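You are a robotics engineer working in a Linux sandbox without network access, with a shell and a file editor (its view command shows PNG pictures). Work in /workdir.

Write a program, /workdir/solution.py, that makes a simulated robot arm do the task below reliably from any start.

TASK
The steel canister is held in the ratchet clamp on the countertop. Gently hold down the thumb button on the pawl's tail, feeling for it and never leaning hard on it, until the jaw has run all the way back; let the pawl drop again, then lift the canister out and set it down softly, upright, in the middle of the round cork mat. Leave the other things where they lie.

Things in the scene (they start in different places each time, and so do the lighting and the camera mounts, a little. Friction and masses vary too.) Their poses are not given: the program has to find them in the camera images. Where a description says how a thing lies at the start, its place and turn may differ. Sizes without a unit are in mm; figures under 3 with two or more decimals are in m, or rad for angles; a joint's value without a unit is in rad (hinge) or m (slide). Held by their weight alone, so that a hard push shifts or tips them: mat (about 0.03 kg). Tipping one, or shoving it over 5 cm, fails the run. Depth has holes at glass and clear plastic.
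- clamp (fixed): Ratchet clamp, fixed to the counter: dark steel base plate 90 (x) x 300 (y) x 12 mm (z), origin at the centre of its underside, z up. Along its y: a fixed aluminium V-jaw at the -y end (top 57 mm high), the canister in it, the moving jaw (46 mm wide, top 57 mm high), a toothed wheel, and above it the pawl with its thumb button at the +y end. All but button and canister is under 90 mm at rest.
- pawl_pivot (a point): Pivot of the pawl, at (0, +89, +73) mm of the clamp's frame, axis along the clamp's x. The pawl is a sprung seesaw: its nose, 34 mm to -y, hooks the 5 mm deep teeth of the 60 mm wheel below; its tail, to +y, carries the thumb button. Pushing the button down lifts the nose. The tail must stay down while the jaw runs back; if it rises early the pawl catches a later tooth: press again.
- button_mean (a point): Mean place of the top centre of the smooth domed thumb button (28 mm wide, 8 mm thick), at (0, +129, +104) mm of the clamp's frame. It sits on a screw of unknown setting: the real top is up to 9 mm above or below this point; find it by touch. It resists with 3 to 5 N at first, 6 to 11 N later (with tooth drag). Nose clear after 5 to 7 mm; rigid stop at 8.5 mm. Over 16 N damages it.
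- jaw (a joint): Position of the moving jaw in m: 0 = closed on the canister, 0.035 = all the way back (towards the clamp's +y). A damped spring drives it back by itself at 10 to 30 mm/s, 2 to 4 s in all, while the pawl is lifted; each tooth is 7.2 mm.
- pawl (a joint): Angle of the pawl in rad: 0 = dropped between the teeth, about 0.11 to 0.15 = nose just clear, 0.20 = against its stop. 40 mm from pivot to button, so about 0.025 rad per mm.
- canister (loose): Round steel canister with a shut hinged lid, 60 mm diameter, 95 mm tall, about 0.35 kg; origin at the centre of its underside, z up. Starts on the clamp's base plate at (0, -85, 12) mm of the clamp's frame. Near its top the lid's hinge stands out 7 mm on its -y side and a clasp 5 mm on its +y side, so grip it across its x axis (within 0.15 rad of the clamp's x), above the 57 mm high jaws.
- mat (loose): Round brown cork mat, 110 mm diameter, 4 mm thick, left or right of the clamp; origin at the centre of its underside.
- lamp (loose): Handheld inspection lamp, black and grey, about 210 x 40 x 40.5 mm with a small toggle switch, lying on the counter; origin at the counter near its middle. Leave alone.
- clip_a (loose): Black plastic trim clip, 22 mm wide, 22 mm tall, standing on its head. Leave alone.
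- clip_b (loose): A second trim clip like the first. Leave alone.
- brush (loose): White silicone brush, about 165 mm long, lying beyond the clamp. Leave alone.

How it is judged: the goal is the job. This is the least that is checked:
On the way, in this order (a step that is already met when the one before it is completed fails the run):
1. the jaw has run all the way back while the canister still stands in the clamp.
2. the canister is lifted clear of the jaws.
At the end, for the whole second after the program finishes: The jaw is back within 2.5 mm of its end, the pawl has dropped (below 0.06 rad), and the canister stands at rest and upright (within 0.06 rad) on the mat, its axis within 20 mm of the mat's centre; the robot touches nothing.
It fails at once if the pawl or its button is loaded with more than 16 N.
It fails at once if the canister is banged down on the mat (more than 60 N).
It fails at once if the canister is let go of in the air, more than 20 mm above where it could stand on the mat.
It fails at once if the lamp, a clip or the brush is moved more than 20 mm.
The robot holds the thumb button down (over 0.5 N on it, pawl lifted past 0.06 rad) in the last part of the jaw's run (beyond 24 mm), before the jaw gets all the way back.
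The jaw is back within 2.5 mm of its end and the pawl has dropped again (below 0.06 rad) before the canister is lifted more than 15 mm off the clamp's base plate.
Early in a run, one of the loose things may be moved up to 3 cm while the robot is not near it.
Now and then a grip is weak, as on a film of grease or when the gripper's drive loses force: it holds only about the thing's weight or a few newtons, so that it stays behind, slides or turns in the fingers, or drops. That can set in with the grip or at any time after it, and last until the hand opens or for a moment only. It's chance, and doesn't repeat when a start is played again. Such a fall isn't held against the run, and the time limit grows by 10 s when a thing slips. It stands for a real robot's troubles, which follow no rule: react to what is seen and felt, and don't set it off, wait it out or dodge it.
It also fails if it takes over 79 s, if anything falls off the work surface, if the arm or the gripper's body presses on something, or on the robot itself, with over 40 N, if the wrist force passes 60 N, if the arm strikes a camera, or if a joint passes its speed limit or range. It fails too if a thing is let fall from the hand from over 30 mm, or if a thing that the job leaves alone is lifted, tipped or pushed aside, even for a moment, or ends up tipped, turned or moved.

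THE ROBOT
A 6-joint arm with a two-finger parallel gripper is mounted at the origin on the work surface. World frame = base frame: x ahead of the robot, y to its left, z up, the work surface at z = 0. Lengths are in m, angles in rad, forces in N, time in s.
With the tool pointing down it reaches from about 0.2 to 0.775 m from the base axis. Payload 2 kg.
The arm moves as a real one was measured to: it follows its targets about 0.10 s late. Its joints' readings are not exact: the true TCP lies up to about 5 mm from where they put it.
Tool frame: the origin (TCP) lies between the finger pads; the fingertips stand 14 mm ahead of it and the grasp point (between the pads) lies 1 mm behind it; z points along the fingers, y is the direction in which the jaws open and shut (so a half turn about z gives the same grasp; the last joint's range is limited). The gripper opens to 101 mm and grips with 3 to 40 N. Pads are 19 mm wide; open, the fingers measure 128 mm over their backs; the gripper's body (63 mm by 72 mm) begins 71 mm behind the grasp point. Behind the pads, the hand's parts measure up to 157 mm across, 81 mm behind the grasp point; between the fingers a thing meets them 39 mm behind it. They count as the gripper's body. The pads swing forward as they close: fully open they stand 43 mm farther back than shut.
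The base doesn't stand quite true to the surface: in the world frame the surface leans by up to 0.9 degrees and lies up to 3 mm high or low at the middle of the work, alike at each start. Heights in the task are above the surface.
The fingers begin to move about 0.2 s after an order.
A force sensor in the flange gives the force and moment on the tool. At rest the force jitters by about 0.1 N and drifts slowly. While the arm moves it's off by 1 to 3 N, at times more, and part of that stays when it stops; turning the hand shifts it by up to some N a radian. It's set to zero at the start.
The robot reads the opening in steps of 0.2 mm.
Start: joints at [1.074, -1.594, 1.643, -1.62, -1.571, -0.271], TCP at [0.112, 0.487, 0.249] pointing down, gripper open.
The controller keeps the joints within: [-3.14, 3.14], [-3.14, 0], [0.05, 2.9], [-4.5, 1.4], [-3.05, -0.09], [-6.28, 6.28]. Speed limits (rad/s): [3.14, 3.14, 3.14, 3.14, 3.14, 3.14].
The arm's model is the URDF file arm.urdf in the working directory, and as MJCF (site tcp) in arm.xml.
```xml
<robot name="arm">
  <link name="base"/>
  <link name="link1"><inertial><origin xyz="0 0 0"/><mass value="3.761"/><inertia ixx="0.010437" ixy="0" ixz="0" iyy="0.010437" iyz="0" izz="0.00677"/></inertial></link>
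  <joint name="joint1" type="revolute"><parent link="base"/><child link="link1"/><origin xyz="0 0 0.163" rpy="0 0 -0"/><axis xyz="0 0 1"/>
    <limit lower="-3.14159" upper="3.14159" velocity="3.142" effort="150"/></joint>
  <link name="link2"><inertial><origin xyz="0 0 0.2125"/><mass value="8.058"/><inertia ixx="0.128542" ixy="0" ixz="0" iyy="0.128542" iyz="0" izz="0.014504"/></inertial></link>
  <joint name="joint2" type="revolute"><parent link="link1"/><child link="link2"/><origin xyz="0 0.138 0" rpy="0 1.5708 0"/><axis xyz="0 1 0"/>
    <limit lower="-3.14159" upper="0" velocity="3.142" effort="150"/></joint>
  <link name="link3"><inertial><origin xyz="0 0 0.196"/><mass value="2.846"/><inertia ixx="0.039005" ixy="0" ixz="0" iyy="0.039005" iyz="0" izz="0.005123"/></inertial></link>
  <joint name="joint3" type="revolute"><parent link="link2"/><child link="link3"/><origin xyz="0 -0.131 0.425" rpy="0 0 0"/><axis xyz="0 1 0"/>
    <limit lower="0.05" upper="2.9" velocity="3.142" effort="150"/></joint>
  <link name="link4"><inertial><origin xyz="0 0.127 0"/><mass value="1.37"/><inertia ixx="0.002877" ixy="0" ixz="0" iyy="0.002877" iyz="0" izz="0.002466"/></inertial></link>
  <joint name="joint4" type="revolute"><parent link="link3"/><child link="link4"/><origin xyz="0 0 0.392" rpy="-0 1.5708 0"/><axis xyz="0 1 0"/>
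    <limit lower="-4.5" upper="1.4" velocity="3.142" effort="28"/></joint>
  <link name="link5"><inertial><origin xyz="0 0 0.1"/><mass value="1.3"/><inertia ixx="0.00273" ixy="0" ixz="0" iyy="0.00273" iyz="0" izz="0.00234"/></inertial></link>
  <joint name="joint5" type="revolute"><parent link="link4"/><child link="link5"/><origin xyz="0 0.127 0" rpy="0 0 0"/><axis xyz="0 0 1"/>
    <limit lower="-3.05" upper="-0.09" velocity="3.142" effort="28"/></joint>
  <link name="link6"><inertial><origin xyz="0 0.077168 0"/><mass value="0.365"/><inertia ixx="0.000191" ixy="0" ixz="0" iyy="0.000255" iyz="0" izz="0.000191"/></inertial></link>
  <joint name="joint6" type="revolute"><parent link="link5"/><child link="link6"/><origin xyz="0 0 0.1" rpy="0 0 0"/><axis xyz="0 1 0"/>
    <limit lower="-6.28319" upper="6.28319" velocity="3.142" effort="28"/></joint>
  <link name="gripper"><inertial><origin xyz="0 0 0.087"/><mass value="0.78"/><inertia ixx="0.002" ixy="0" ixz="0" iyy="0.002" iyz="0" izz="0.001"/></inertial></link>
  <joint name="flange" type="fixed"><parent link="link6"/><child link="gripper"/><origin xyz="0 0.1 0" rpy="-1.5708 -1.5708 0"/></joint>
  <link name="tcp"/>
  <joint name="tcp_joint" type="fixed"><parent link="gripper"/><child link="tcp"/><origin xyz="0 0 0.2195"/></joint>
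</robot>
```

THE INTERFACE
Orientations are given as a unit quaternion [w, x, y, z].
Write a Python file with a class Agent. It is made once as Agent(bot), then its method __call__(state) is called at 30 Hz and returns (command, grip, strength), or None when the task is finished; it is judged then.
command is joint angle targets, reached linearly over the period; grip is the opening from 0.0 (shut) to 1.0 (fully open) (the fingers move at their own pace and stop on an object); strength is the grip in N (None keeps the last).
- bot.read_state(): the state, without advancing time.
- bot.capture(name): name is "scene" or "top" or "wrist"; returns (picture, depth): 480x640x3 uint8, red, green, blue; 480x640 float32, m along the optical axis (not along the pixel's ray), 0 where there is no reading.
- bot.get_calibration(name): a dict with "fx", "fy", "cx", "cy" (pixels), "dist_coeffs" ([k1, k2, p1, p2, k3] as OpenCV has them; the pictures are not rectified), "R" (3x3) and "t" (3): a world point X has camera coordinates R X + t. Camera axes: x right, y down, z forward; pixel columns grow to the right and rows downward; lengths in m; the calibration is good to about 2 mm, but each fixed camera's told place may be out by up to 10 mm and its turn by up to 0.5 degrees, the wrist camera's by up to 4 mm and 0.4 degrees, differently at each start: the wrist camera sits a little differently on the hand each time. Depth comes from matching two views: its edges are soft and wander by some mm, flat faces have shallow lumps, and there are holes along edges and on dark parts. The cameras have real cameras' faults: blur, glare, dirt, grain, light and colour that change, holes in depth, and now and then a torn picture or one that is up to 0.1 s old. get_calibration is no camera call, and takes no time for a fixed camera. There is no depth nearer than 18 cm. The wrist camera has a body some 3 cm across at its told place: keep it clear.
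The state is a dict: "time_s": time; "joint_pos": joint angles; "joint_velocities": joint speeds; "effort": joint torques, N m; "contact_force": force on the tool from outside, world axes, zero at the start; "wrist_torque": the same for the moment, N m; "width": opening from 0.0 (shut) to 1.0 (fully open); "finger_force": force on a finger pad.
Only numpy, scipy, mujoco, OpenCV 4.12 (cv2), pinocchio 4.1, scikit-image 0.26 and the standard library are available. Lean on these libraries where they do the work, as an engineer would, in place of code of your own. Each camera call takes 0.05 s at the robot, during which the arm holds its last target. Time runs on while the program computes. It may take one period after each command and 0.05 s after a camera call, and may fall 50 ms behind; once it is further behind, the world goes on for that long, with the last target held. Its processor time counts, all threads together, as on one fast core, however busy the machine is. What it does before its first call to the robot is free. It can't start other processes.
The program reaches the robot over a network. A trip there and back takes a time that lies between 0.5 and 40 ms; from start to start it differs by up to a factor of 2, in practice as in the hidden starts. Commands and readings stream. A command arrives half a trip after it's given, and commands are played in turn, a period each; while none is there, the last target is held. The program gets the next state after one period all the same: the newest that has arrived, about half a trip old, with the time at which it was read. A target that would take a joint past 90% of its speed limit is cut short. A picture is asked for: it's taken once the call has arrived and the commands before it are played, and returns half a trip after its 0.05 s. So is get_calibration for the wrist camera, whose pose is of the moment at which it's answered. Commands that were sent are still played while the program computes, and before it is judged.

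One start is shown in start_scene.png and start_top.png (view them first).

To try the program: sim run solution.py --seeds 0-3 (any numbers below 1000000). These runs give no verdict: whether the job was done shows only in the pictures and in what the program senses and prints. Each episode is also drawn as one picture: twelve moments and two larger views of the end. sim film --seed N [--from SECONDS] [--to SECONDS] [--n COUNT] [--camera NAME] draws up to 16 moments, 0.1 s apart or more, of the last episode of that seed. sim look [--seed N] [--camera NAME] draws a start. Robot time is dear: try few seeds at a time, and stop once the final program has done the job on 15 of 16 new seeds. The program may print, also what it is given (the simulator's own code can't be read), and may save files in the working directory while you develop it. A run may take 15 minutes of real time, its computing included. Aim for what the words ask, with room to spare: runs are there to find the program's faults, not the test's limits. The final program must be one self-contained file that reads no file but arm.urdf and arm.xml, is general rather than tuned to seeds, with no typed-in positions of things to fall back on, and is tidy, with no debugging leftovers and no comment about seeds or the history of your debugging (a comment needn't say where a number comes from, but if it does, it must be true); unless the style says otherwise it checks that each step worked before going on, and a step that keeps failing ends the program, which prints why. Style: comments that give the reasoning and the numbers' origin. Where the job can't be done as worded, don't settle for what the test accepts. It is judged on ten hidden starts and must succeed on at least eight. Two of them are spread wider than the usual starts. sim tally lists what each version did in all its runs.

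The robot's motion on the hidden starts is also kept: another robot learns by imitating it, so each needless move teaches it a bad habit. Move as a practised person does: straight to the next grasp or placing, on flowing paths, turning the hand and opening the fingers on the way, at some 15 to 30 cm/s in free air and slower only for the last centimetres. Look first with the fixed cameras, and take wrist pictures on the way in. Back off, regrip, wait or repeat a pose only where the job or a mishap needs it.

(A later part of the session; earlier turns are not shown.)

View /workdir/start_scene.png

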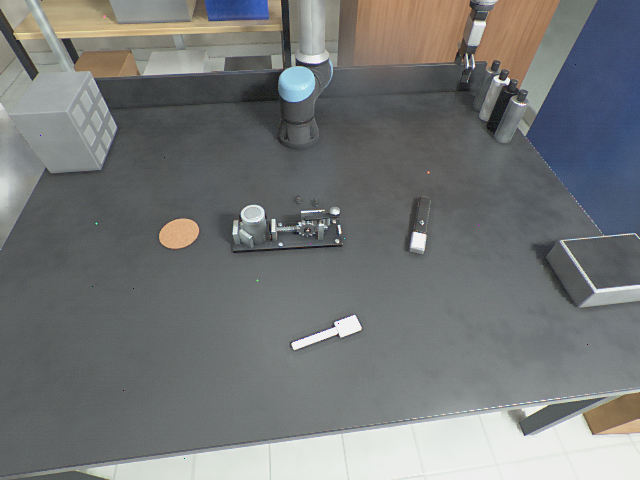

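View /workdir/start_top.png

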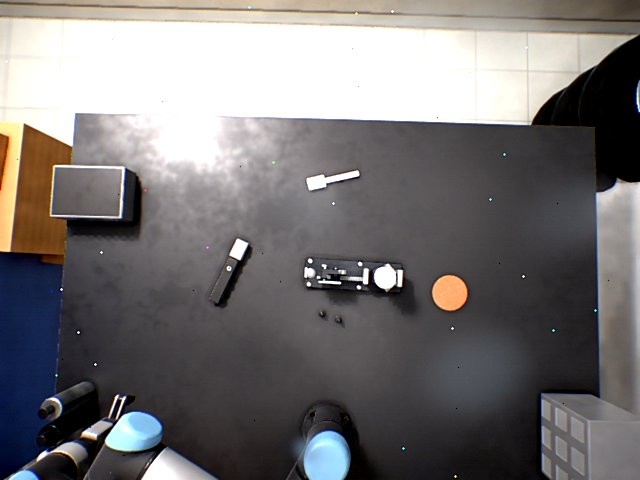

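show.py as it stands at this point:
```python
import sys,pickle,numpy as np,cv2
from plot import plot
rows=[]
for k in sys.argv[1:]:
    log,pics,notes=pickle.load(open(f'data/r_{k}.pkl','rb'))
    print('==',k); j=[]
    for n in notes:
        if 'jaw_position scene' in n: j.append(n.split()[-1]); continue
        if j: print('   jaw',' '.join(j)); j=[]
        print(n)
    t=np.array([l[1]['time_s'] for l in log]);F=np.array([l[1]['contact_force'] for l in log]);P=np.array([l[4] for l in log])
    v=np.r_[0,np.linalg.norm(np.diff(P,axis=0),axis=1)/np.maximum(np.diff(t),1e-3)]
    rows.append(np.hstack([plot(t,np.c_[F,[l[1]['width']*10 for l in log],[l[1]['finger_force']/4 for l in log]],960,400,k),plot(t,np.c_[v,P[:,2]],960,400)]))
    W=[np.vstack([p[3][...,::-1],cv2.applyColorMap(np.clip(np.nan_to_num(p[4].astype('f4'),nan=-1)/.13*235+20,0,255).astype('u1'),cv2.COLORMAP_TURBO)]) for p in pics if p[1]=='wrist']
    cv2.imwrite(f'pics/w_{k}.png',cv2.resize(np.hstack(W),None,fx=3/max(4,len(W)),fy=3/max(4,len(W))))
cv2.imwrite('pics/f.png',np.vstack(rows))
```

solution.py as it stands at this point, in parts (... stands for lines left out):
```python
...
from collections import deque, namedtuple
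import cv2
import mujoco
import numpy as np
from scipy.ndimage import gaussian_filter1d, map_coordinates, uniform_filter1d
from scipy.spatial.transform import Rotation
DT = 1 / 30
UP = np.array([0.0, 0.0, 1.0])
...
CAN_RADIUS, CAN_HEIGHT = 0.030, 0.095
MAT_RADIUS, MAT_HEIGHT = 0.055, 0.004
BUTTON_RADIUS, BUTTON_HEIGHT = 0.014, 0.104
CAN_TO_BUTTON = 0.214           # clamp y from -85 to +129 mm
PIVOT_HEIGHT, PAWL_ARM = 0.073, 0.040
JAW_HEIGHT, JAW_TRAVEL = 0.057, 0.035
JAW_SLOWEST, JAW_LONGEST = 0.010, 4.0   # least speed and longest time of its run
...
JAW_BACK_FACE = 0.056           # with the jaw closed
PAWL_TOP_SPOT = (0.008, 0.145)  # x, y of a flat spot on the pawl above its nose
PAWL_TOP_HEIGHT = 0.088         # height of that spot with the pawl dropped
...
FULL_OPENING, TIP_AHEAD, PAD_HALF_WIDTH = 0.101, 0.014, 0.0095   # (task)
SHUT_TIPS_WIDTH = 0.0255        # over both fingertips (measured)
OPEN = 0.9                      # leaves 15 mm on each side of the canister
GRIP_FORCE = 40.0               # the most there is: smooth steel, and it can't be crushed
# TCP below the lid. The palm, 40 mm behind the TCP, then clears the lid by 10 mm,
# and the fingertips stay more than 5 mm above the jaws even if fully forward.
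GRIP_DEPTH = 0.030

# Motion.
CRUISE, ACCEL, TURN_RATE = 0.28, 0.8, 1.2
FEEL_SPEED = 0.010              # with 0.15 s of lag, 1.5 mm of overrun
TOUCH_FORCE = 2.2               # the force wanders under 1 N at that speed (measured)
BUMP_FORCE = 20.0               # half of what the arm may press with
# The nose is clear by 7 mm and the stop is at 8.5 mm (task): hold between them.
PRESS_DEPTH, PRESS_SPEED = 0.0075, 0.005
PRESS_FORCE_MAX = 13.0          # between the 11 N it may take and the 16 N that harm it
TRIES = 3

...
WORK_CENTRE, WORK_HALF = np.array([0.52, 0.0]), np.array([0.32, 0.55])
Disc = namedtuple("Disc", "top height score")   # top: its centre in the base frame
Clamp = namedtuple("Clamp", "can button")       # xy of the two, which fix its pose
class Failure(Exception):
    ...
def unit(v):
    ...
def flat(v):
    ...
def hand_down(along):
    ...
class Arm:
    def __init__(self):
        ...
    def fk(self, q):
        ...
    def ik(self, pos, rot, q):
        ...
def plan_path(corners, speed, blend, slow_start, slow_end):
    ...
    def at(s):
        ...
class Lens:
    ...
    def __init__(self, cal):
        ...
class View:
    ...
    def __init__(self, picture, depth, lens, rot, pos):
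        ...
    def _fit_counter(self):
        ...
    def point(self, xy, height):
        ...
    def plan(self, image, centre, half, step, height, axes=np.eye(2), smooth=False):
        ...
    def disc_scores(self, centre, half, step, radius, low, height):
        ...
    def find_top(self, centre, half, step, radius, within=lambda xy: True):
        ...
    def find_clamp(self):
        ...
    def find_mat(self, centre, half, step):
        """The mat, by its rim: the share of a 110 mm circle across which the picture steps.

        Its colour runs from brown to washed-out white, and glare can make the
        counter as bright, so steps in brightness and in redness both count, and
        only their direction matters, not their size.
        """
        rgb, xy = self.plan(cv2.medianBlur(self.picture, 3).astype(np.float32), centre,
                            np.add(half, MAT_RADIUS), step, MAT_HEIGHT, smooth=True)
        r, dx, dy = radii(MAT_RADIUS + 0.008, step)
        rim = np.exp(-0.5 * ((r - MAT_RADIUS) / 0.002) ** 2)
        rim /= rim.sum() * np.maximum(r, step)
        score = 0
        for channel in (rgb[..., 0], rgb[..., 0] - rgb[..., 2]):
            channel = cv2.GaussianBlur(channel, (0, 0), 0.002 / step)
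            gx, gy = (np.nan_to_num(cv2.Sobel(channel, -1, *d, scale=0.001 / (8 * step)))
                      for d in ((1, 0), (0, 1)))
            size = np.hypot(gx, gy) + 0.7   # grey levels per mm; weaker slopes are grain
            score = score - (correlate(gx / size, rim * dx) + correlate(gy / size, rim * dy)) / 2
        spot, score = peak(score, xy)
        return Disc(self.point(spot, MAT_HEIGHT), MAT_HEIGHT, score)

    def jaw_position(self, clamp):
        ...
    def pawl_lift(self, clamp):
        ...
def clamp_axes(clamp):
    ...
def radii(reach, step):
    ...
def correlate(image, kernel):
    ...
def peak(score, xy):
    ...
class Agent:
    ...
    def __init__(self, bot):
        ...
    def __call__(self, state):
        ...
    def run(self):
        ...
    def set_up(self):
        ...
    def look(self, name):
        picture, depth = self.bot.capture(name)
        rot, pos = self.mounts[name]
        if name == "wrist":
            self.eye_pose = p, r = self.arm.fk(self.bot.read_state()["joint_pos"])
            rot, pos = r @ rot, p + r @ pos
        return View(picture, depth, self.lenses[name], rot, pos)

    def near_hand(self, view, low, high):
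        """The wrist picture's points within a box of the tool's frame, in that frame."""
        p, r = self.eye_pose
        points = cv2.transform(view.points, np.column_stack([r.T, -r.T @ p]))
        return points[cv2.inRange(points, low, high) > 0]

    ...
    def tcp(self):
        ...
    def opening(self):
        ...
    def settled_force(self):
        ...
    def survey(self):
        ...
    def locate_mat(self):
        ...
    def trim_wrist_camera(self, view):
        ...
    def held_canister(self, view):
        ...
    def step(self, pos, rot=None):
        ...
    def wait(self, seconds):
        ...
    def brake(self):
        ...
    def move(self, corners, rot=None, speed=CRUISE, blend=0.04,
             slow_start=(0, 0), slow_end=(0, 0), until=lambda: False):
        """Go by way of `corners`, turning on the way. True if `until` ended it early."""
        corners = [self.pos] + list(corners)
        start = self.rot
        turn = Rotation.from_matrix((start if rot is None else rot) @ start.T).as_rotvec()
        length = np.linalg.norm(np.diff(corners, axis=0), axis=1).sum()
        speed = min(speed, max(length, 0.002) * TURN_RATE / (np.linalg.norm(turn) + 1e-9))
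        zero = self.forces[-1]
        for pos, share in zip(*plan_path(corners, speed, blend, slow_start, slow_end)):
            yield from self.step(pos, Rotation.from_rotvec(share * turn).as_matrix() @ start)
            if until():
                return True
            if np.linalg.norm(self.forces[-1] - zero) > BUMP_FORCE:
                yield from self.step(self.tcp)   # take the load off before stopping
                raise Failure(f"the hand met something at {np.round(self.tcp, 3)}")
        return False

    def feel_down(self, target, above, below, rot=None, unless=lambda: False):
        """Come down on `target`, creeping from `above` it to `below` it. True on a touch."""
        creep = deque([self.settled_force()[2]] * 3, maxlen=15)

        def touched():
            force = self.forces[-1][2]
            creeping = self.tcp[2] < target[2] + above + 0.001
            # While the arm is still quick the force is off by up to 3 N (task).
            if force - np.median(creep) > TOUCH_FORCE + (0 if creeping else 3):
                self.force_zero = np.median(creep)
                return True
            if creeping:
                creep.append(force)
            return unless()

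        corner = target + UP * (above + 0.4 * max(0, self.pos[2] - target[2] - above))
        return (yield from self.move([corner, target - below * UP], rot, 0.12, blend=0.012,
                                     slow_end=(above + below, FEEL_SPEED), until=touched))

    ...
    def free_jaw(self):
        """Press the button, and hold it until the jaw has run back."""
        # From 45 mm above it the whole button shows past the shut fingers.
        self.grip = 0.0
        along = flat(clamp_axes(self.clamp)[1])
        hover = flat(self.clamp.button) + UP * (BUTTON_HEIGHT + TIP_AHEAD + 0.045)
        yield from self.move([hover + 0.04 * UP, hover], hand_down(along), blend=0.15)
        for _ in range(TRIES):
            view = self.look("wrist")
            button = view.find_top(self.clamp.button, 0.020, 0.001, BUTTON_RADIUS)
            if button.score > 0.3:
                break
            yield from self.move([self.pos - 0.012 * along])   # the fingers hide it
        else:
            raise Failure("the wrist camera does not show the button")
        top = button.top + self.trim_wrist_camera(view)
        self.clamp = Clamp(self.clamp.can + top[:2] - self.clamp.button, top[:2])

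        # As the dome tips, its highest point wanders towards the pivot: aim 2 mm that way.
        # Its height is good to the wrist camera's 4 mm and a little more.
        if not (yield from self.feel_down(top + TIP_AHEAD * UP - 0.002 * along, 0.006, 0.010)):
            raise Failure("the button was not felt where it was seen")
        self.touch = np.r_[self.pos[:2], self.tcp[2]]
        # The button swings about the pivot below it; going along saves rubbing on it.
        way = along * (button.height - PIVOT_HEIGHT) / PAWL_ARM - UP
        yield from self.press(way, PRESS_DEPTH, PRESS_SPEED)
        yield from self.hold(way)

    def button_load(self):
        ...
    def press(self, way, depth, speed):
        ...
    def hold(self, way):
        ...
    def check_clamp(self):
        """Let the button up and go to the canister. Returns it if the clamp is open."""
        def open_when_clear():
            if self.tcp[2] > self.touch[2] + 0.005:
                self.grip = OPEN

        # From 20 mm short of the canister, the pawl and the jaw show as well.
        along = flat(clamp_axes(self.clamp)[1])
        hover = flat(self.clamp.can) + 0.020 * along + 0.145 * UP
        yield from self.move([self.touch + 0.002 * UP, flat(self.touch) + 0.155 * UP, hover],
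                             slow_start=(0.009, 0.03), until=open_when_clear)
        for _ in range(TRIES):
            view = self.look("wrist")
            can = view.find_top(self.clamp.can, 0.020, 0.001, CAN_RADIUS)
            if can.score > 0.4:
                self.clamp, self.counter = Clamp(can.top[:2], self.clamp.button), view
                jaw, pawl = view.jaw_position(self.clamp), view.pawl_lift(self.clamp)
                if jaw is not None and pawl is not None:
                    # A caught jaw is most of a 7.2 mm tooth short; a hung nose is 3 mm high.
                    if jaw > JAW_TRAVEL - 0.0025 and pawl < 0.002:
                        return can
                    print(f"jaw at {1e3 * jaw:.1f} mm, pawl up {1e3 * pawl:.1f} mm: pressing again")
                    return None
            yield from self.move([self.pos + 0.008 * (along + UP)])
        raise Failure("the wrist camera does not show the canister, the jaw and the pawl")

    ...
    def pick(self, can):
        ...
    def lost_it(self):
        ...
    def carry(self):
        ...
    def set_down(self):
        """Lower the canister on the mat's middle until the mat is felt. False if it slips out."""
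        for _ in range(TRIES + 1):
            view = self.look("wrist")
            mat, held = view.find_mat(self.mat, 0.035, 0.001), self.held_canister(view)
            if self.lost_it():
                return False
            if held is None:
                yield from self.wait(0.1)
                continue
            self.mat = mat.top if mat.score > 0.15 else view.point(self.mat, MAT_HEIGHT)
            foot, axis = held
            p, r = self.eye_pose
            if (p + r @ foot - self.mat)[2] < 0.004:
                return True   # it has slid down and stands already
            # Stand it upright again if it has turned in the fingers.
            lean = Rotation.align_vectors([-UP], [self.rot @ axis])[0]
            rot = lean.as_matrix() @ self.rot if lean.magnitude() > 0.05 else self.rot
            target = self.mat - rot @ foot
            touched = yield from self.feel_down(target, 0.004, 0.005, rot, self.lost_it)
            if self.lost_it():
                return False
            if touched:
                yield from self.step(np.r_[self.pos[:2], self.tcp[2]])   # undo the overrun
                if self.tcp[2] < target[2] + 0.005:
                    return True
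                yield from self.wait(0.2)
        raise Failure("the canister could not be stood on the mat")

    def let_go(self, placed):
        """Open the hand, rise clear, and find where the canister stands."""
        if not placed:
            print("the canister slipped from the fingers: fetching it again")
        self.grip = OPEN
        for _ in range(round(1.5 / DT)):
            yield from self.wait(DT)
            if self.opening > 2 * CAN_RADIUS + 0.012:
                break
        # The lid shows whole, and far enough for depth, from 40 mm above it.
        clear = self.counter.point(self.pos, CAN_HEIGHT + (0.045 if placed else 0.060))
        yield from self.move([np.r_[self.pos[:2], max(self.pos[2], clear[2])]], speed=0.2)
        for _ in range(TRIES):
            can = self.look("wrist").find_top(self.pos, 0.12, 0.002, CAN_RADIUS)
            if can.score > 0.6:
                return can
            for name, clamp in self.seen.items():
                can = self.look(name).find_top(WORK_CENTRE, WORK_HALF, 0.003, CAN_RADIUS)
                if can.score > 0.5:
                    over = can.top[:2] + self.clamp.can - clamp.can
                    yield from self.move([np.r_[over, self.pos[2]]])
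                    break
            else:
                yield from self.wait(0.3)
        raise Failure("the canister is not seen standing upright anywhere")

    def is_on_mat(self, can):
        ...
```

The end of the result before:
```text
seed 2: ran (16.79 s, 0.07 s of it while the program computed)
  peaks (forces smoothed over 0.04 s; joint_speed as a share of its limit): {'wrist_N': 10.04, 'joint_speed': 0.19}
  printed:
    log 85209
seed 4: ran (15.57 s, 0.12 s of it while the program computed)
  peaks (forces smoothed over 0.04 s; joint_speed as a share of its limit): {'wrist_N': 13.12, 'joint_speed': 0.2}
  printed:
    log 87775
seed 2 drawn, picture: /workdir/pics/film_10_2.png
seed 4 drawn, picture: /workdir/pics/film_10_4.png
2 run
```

```bash
cd /workdir; python3 show.py 85209 87775
```

View /workdir/pics/f.png

View /workdir/pics/w_85209.png

View /workdir/pics/film_10_2.png

```text
== 85209
0.00 find_top top [609.6 -60.6 113.5] h108.1 s0.94
0.00 find_top top [669.8 144.8 106.4] h97.9 s0.60
0.00 find_top scene [599.  -54.5  98.4] h108.5 s0.95
0.00 find_top scene [658.2 150.6  94.6] h100.4 s0.80
   jaw 1.0
0.00 >free_jaw  [111.9 487.3 249. ]
3.16 find_top wrist [658.9 139.8  95.5] h99.3 s0.92
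3.16 trim  [ 0.5  1.2 -0. ]
3.16 >feel_down  [663.8 147.7 165. ]
4.36 <feel_down  True [658.8 139.1 110.9]
4.36 >press  [658.8 139.1 110.9]
5.66 <press  None [660.2 142.9 104.5]
5.66 >hold  [660.2 142.9 104.5]
   jaw 11.0 12.5 16.0 18.5 21.5 24.5 27.0 30.0 33.0 34.5 34.5 34.5 34.5
7.69 <hold  None [660.2 143.1 104. ]
7.69 <free_jaw  None [660.2 143.1 104. ]
7.69 >check_clamp  [660.2 143.1 104. ]
9.35 find_top wrist [597.6 -65.3 103.2] h108.4 s0.95
9.35 jaw_position wrist 35.0
9.35 pawl_lift wrist -0.2
9.35 <check_clamp  [597.6 -65.3 103.2] h108.4 s0.95 [606.2 -42.3 145.2]
9.35 >pick  [606.2 -42.3 145.2]
10.34 find_mat top [ 677.1 -106.     9.1] h4.0 s0.62
10.34 find_mat scene [563.5 394.4   2.9] h4.0 s0.91
10.82 <pick  True [597.9 -65.3  73.7]
10.82 >carry  [597.9 -65.3  73.7]
13.66 <carry  True [561.8 383.4 110.9]
13.66 >set_down  [561.8 383.4 110.9]
13.66 find_mat wrist [567.  381.1   2.8] h4.0 s0.62
13.66 held  [ 1.7  0.  64.2] [   6.8    0.  1000. ]
13.66 >feel_down  [561.8 383.4 110.9]
14.36 <feel_down  True [566.2 379.4  70.9]
14.39 <set_down  True [566.4 379.7  70.7]
14.39 >let_go  [566.4 379.7  70.7]
15.43 find_top wrist [566.5 381.5 102.2] h100.4 s0.96
15.43 <let_go  [566.5 381.5 102.2] h100.4 s0.96 [566.7 379.7 137.2]
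== 87775
0.00 find_top top [ 582.9 -131.2   96.5] h108.1 s0.96
0.00 find_top top [647.4  72.6 100.7] h110.2 s0.68
0.00 find_top scene [ 587.5 -131.7  110.2] h108.9 s0.96
0.00 find_top scene [647.7  73.8 113.6] h109.8 s0.78
   jaw 1.0
0.00 >free_jaw  [111.9 487.3 249. ]
3.26 find_top wrist [649.6  71.3 101.2] h110.5 s0.94
3.26 trim  [ 0.6 -1.6 -0. ]
3.26 >feel_down  [647.4  73.1 165.2]
4.02 <feel_down  True [649.6  67.9 120.7]
4.02 >press  [649.6  67.9 120.7]
5.28 <press  None [651.5  73.2 114.2]
5.28 >hold  [651.5  73.2 114.2]
   jaw 11.0 13.5 17.0 20.5 23.0 25.5 29.5 31.0 33.0 35.0 36.0 34.0
7.17 <hold  None [651.6  73.5 113.8]
7.17 <free_jaw  None [651.6  73.5 113.8]
7.17 >check_clamp  [651.6  73.5 113.8]
8.83 find_top wrist [ 586.9 -135.8   98.4] h108.9 s0.95
8.83 jaw_position wrist 35.5
8.83 pawl_lift wrist 0.2
8.83 <check_clamp  [ 586.9 -135.8   98.4] h108.9 s0.95 [ 594.3 -114.   145.1]
8.83 >pick  [ 594.3 -114.   145.1]
9.87 find_mat top [ 508.7 -369.5  -10.2] h4.0 s0.92
9.87 find_mat scene [ 511.8 -370.5    2.9] h4.0 s0.92
10.36 <pick  True [ 587.4 -135.9   68.9]
10.36 >carry  [ 587.4 -135.9   68.9]
12.39 <carry  True [ 511.6 -374.1   97.7]
12.39 >set_down  [ 511.6 -374.1   97.7]
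12.39 find_mat wrist [ 512.5 -371.3  -10.5] h4.0 s0.68
12.39 held  [ 1.6  0.  64.6] [ 14.5   0.  999.9]
12.39 >feel_down  [ 511.6 -374.1   97.7]
13.09 <feel_down  True [ 511.7 -372.6   57.9]
13.12 <set_down  True [ 511.9 -372.9   57.8]
13.12 >let_go  [ 511.9 -372.9   57.8]
14.16 find_top wrist [ 511.9 -371.4   89.2] h100.9 s0.96
14.16 <let_go  [ 511.9 -371.4   89.2] h100.9 s0.96 [ 512.2 -373.   124.4]
```

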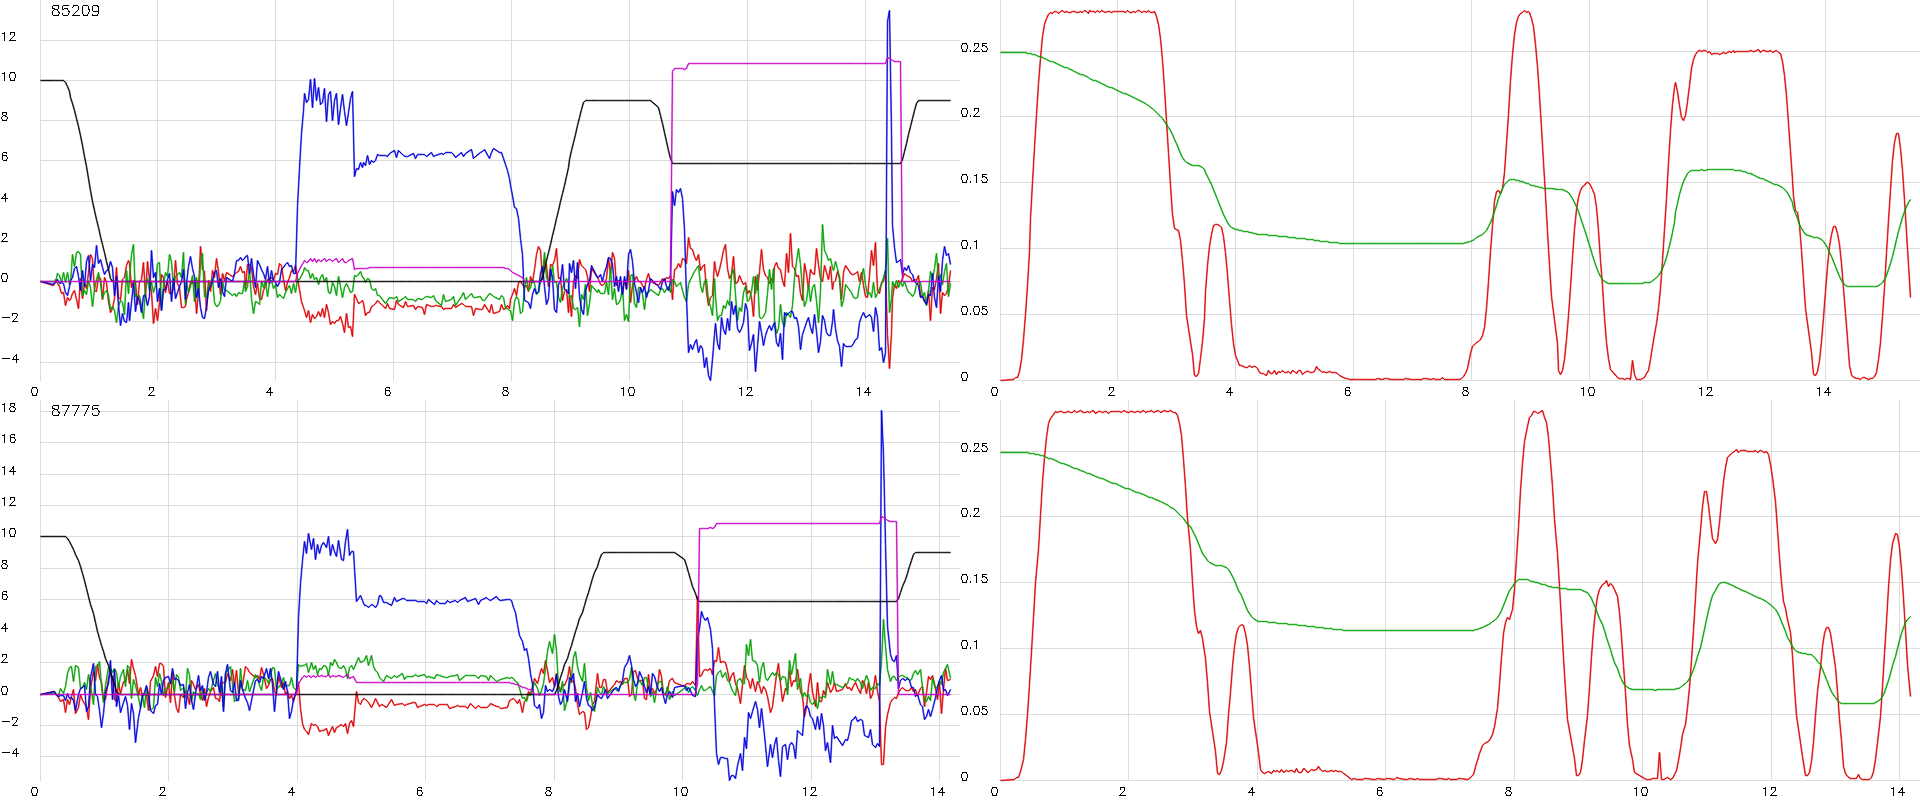

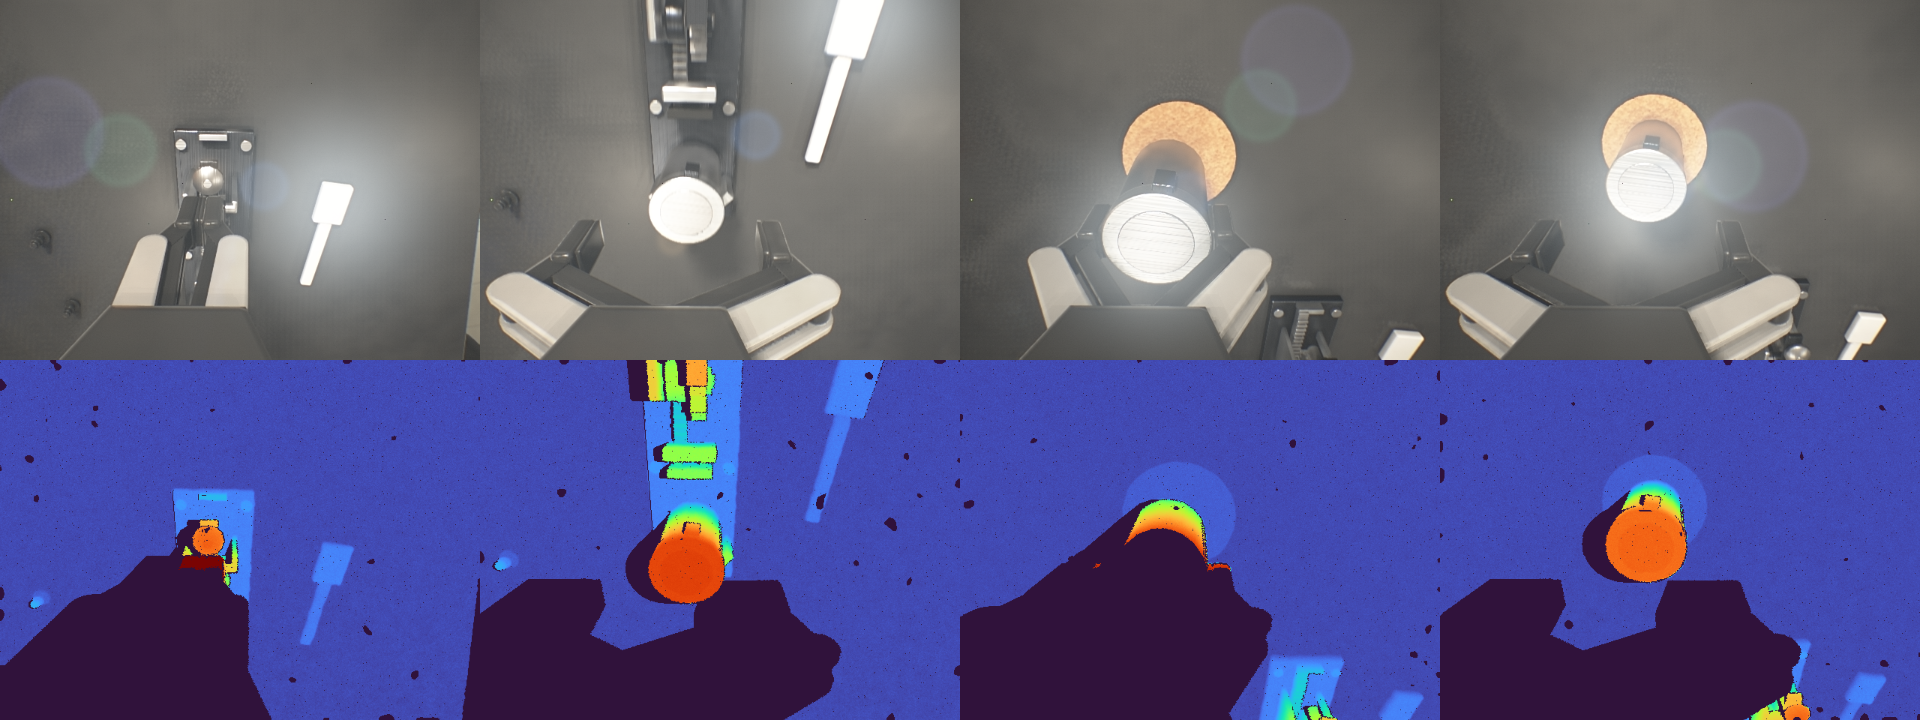

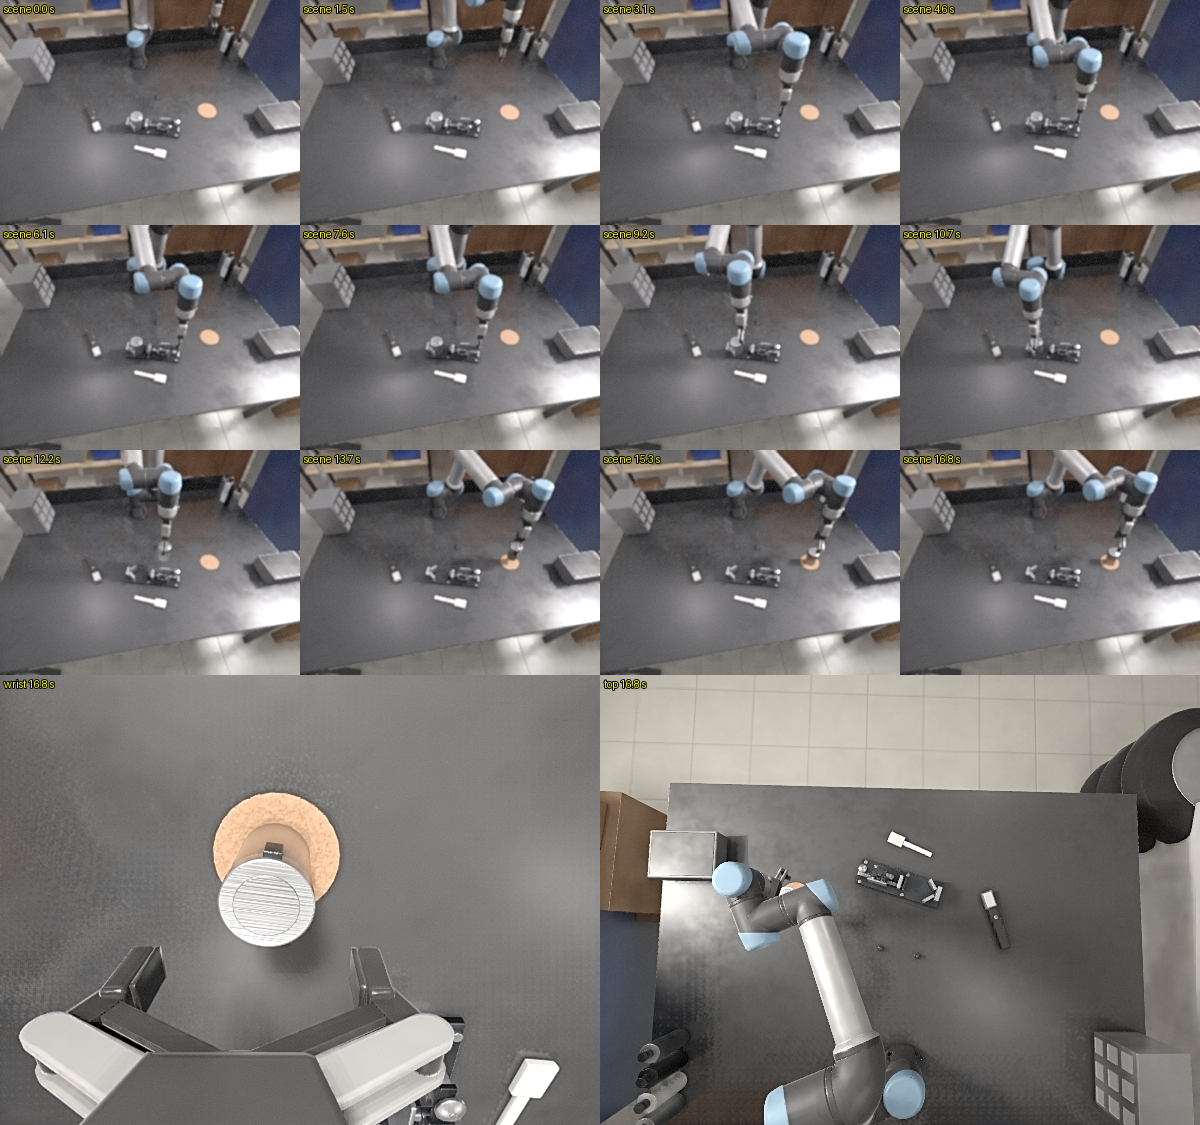

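```bash
cd /workdir; python3 - <<'E'
s=open('solution.py').read()
s=s.replace('''    def near_hand(self''','''    def look_closely(self):
        """A wrist picture, once the arm has caught up: pictures can be 0.1 s old."""
        yield from self.wait(4 * DT)
        return self.look("wrist")

    def near_hand(self''')
s=s.replace('view = self.look("wrist")','view = yield from self.look_closely()')
s=s.replace('''            can = self.look("wrist").find_top(self.pos''','''            view = yield from self.look_closely()
            can = view.find_top(self.pos''')
s=s.replace('''            if held is None:
                yield from self.wait(0.1)
''','''            if held is None:
''').replace('''                    return True
                yield from self.wait(0.2)
''','''                    return True
''')
s=s.replace('''        rgb, xy = self.plan(cv2.medianBlur(self.picture, 3).astype(np.float32), centre,
                            np.add(half, MAT_RADIUS), step, MAT_HEIGHT, smooth=True)
''','''        grid = centre, np.add(half, MAT_RADIUS), step, MAT_HEIGHT
        rgb, xy = self.plan(cv2.medianBlur(self.picture, 3).astype(np.float32), *grid, smooth=True)
        raised = self.plan(self.height, *grid)[0] > 0.020   # the arm's joints are round too
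''')
s=s.replace('''are grain
''','''are grain
            size[raised] = np.inf
''')
s=s.replace("def feel_down(self, target, above, below, rot=None","def feel_down(self, target, above, below, speed, rot=None")
s=s.replace("(above + below, FEEL_SPEED)","(above + below, speed)")
s=s.replace('''        if not (yield from self.feel_down(top + TIP_AHEAD * UP - 0.002 * along, 0.006, 0.010)):''','''        target = top + TIP_AHEAD * UP - 0.002 * along
        if not (yield from self.feel_down(target, 0.006, 0.010, FEEL_BUTTON)):''')
s=s.replace("self.feel_down(target, 0.004, 0.005, rot,","self.feel_down(target, 0.0035, 0.005, FEEL_MAT, rot,")
s=s.replace('''FEEL_SPEED = 0.010              # with 0.15 s of lag, 1.5 mm of overrun
''','''# Creeping speeds. The arm runs on for 0.15 s after a touch: the button gives, the mat doesn't.
FEEL_BUTTON, FEEL_MAT = 0.010, 0.006
''').replace("at that speed","at those speeds")
open('solution.py','w').write(s)
E
cat solution.py devtail.py > dev.py; sim run dev.py --seeds 5-10 | tee out.txt | grep -v picture; python3 show.py $(grep -o 'log [0-9]*' out.txt | cut -c5-) | grep -v '>\|<press\|<free\|<hold\|<check\|<let\|find_top top\|find_top scene'
```

View /workdir/pics/f.png

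```text
seed 5: ran (17.05 s, 0.06 s of it while the program computed)
  peaks (forces smoothed over 0.04 s; joint_speed as a share of its limit): {'wrist_N': 9.91, 'joint_speed': 0.21}
  printed:
    log 93836
seed 6: ran (17.27 s, 0.05 s of it while the program computed)
  peaks (forces smoothed over 0.04 s; joint_speed as a share of its limit): {'wrist_N': 15.28, 'joint_speed': 0.22}
  printed:
    log 88124
seed 7: ran (16.94 s, 0.06 s of it while the program computed)
  peaks (forces smoothed over 0.04 s; joint_speed as a share of its limit): {'wrist_N': 9.19, 'joint_speed': 0.2}
  printed:
    log 84395
seed 8: ran (16.74 s, 0.12 s of it while the program computed)
  peaks (forces smoothed over 0.04 s; joint_speed as a share of its limit): {'wrist_N': 16.44, 'joint_speed': 0.28}
  printed:
    log 90783
seed 9: ran (17.59 s, 0.05 s of it while the program computed)
  peaks (forces smoothed over 0.04 s; joint_speed as a share of its limit): {'wrist_N': 14.38, 'joint_speed': 0.25}
  printed:
    log 85968
seed 10: ran (16.2 s, 0.05 s of it while the program computed)
  peaks (forces smoothed over 0.04 s; joint_speed as a share of its limit): {'wrist_N': 10.48, 'joint_speed': 0.22}
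  printed:
    log 89135
6 run
== 93836
   jaw 0.0
3.18 find_top wrist [587.1  89.4  89.3] h95.6 s0.97
3.18 trim  [-0.8 -3.9  0. ]
4.28 <feel_down  True [585.9  83.5 106.2]
   jaw 12.5 15.0 19.5 22.0 22.5 25.0 27.5 30.0 32.5 35.0 32.5 35.0
9.32 find_top wrist [ 553.1 -126.1  100. ] h108.6 s0.95
9.32 jaw_position wrist 35.5
9.32 pawl_lift wrist -0.2
10.32 find_mat top [427.  303.7  -3.4] h4.0 s0.56
10.32 find_mat scene [429.7 293.6   7.8] h4.0 s0.92
10.82 <pick  True [ 553.6 -126.1   70.6]
13.62 <carry  True [423.9 297.5 107.8]
13.75 find_mat wrist [4.269e+02 2.955e+02 2.000e-01] h4.0 s0.68
13.75 held  [ 0.5  0.  64.2] [   6.4    0.  1000. ]
14.48 <feel_down  True [426.5 295.   67.5]
14.52 <set_down  True [426.7 295.2  67.3]
15.68 find_top wrist [426.  296.2  96.8] h100.6 s0.94
== 88124
   jaw 2.0
3.03 find_top wrist [561.7 126.6 106.7] h106.6 s0.95
3.03 trim  [-0.5 -2.   0. ]
4.57 <feel_down  True [561.1 122.7 117.9]
   jaw 13.5 16.0 19.5 22.0 24.0 27.5 31.0 33.0 35.0 35.5 35.5 35.0
9.53 find_top wrist [541.5 -88.1 106. ] h108.4 s0.95
9.53 jaw_position wrist 35.0
9.53 pawl_lift wrist -0.7
10.50 find_mat top [432.5 363.9   3.3] h4.0 s0.52
10.50 find_mat scene [443.6 364.8   6.7] h4.0 s0.57
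10.98 <pick  True [542.  -88.1  76.5]
13.88 <carry  True [432.7 363.4 114. ]
14.02 find_mat wrist [441.6 361.3   6.5] h4.0 s0.63
14.02 held  [ 0.3  0.  63.3] [ 11.1   0.  999.9]
14.72 <feel_down  True [441.2 360.8  73.8]
14.75 <set_down  True [441.4 361.2  73.6]
15.92 find_top wrist [440.8 362.2 103.1] h100.4 s0.96
== 84395
   jaw 0.0
3.31 find_top wrist [636.9  93.2 105.9] h109.1 s0.96
3.31 trim  [ 1.6 -1.3 -0. ]
4.57 <feel_down  True [638.1  89.9 119.8]
   jaw 9.5 12.0 16.5 19.0 22.0 24.0 26.0 30.5 33.0 33.5 33.0 33.0 35.5
9.71 find_top wrist [ 596.6 -118.3  103.1] h108.7 s0.95
9.71 jaw_position wrist 35.0
9.71 pawl_lift wrist 0.1
10.70 find_mat top [ 506.6 -426.5   -7.3] h4.0 s0.90
10.70 find_mat scene [ 497.4 -415.4   -2.3] h4.0 s0.91
11.18 <pick  True [ 597.  -118.4   73.6]
13.48 <carry  True [ 500.6 -425.   103.3]
13.62 find_mat wrist [ 500.1 -422.1   -5.4] h4.0 s0.69
13.62 held  [ 0.2  0.  64.2] [  -1.4   -0.  1000. ]
14.35 <feel_down  True [ 499.8 -422.2   61.8]
14.38 <set_down  True [ 500.  -422.3   61.8]
15.58 find_top wrist [ 499.4 -422.2   91.3] h100.8 s0.96
== 90783
   jaw -2.0
2.96 find_top wrist [475.1  75.2  93.2] h96.8 s0.91
2.96 trim  [ 1.7 -0.4 -0. ]
4.35 <feel_down  True [477.3  72.9 106.9]
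   jaw 10.5 13.5 16.0 20.0 23.0 25.0 28.5 30.5 33.0 32.5 33.0
9.22 find_top wrist [ 518.8 -135.3  102.7] h108.8 s0.94
9.22 jaw_position wrist 36.0
9.22 pawl_lift wrist 0.1
10.22 find_mat top [416.3 216.8   8. ] h4.0 s0.47
10.22 find_mat scene [429.7 215.6  -4.6] h4.0 s0.89
10.70 <pick  True [ 519.5 -135.2   73.4]
13.30 <carry  True [414.2 215.7 109.4]
13.43 find_mat wrist [419.3 214.5   2.1] h4.0 s0.64
13.43 held  [ 0.9  0.  63.8] [   8.1    0.  1000. ]
14.12 <feel_down  True [419.1 213.6  69.6]
14.16 <set_down  True [419.3 213.8  69.4]
15.32 find_top wrist [418.  214.8  98.9] h100.8 s0.95
== 85968
   jaw 0.5
3.41 find_top wrist [632.5  37.4  91.1] h95.4 s0.91
3.41 trim  [-0.3 -1.8 -0. ]
4.78 <feel_down  True [632.6  33.7 105.2]
   jaw 11.5 13.5 16.5 20.0 24.0 26.5 29.0 31.0 34.5 36.5 36.5
9.62 find_top wrist [ 673.1 -174.7  102.1] h109.0 s0.95
9.62 jaw_position wrist 36.0
9.62 pawl_lift wrist 0.3
10.61 find_mat top [761.7 -51.8   5.1] h4.0 s0.34
10.61 find_mat scene [514.9 289.6   6.4] h4.0 s0.92
11.09 <pick  True [ 673.5 -174.7   72.6]
14.12 <carry  True [514.9 282.3 112.2]
14.26 find_mat wrist [518.6 281.4   2.6] h4.0 s0.64
14.26 held  [ 0.7  0.  63.4] [ 19.1   0.  999.8]
14.99 <feel_down  True [518.5 280.8  69.6]
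15.03 <set_down  True [518.7 280.9  69.6]
16.23 find_top wrist [517.9 281.9  99.4] h100.9 s0.96
== 89135
   jaw 0.5
3.31 find_top wrist [564.3  16.4  96.1] h102.1 s0.97
3.31 trim  [ 3.5  0.3 -0. ]
4.47 <feel_down  True [567.4  14.7 112. ]
   jaw 12.5 16.5 18.0 22.0 24.5 28.5 30.5 34.0 35.0 35.5 35.5
9.34 find_top wrist [ 514.7 -190.8  100.1] h108.7 s0.95
9.34 jaw_position wrist 35.5
9.34 pawl_lift wrist 0.0
10.34 find_mat top [ 462.  -419.1   -9.1] h4.0 s0.64
10.34 find_mat scene [ 468.1 -405.9   -4.1] h4.0 s0.93
10.83 <pick  True [ 515.3 -190.9   70.8]
12.80 <carry  True [ 458.9 -418.2   99.1]
12.93 find_mat wrist [ 461.1 -414.8   -7.2] h4.0 s0.67
12.93 held  [ 0.7  0.  64.1] [   9.    0. 1000.]
13.63 <feel_down  True [ 460.7 -415.1   60. ]
13.67 <set_down  True [ 460.8 -415.4   59.9]
14.83 find_top wrist [ 460.1 -414.5   89.3] h100.6 s0.96
```

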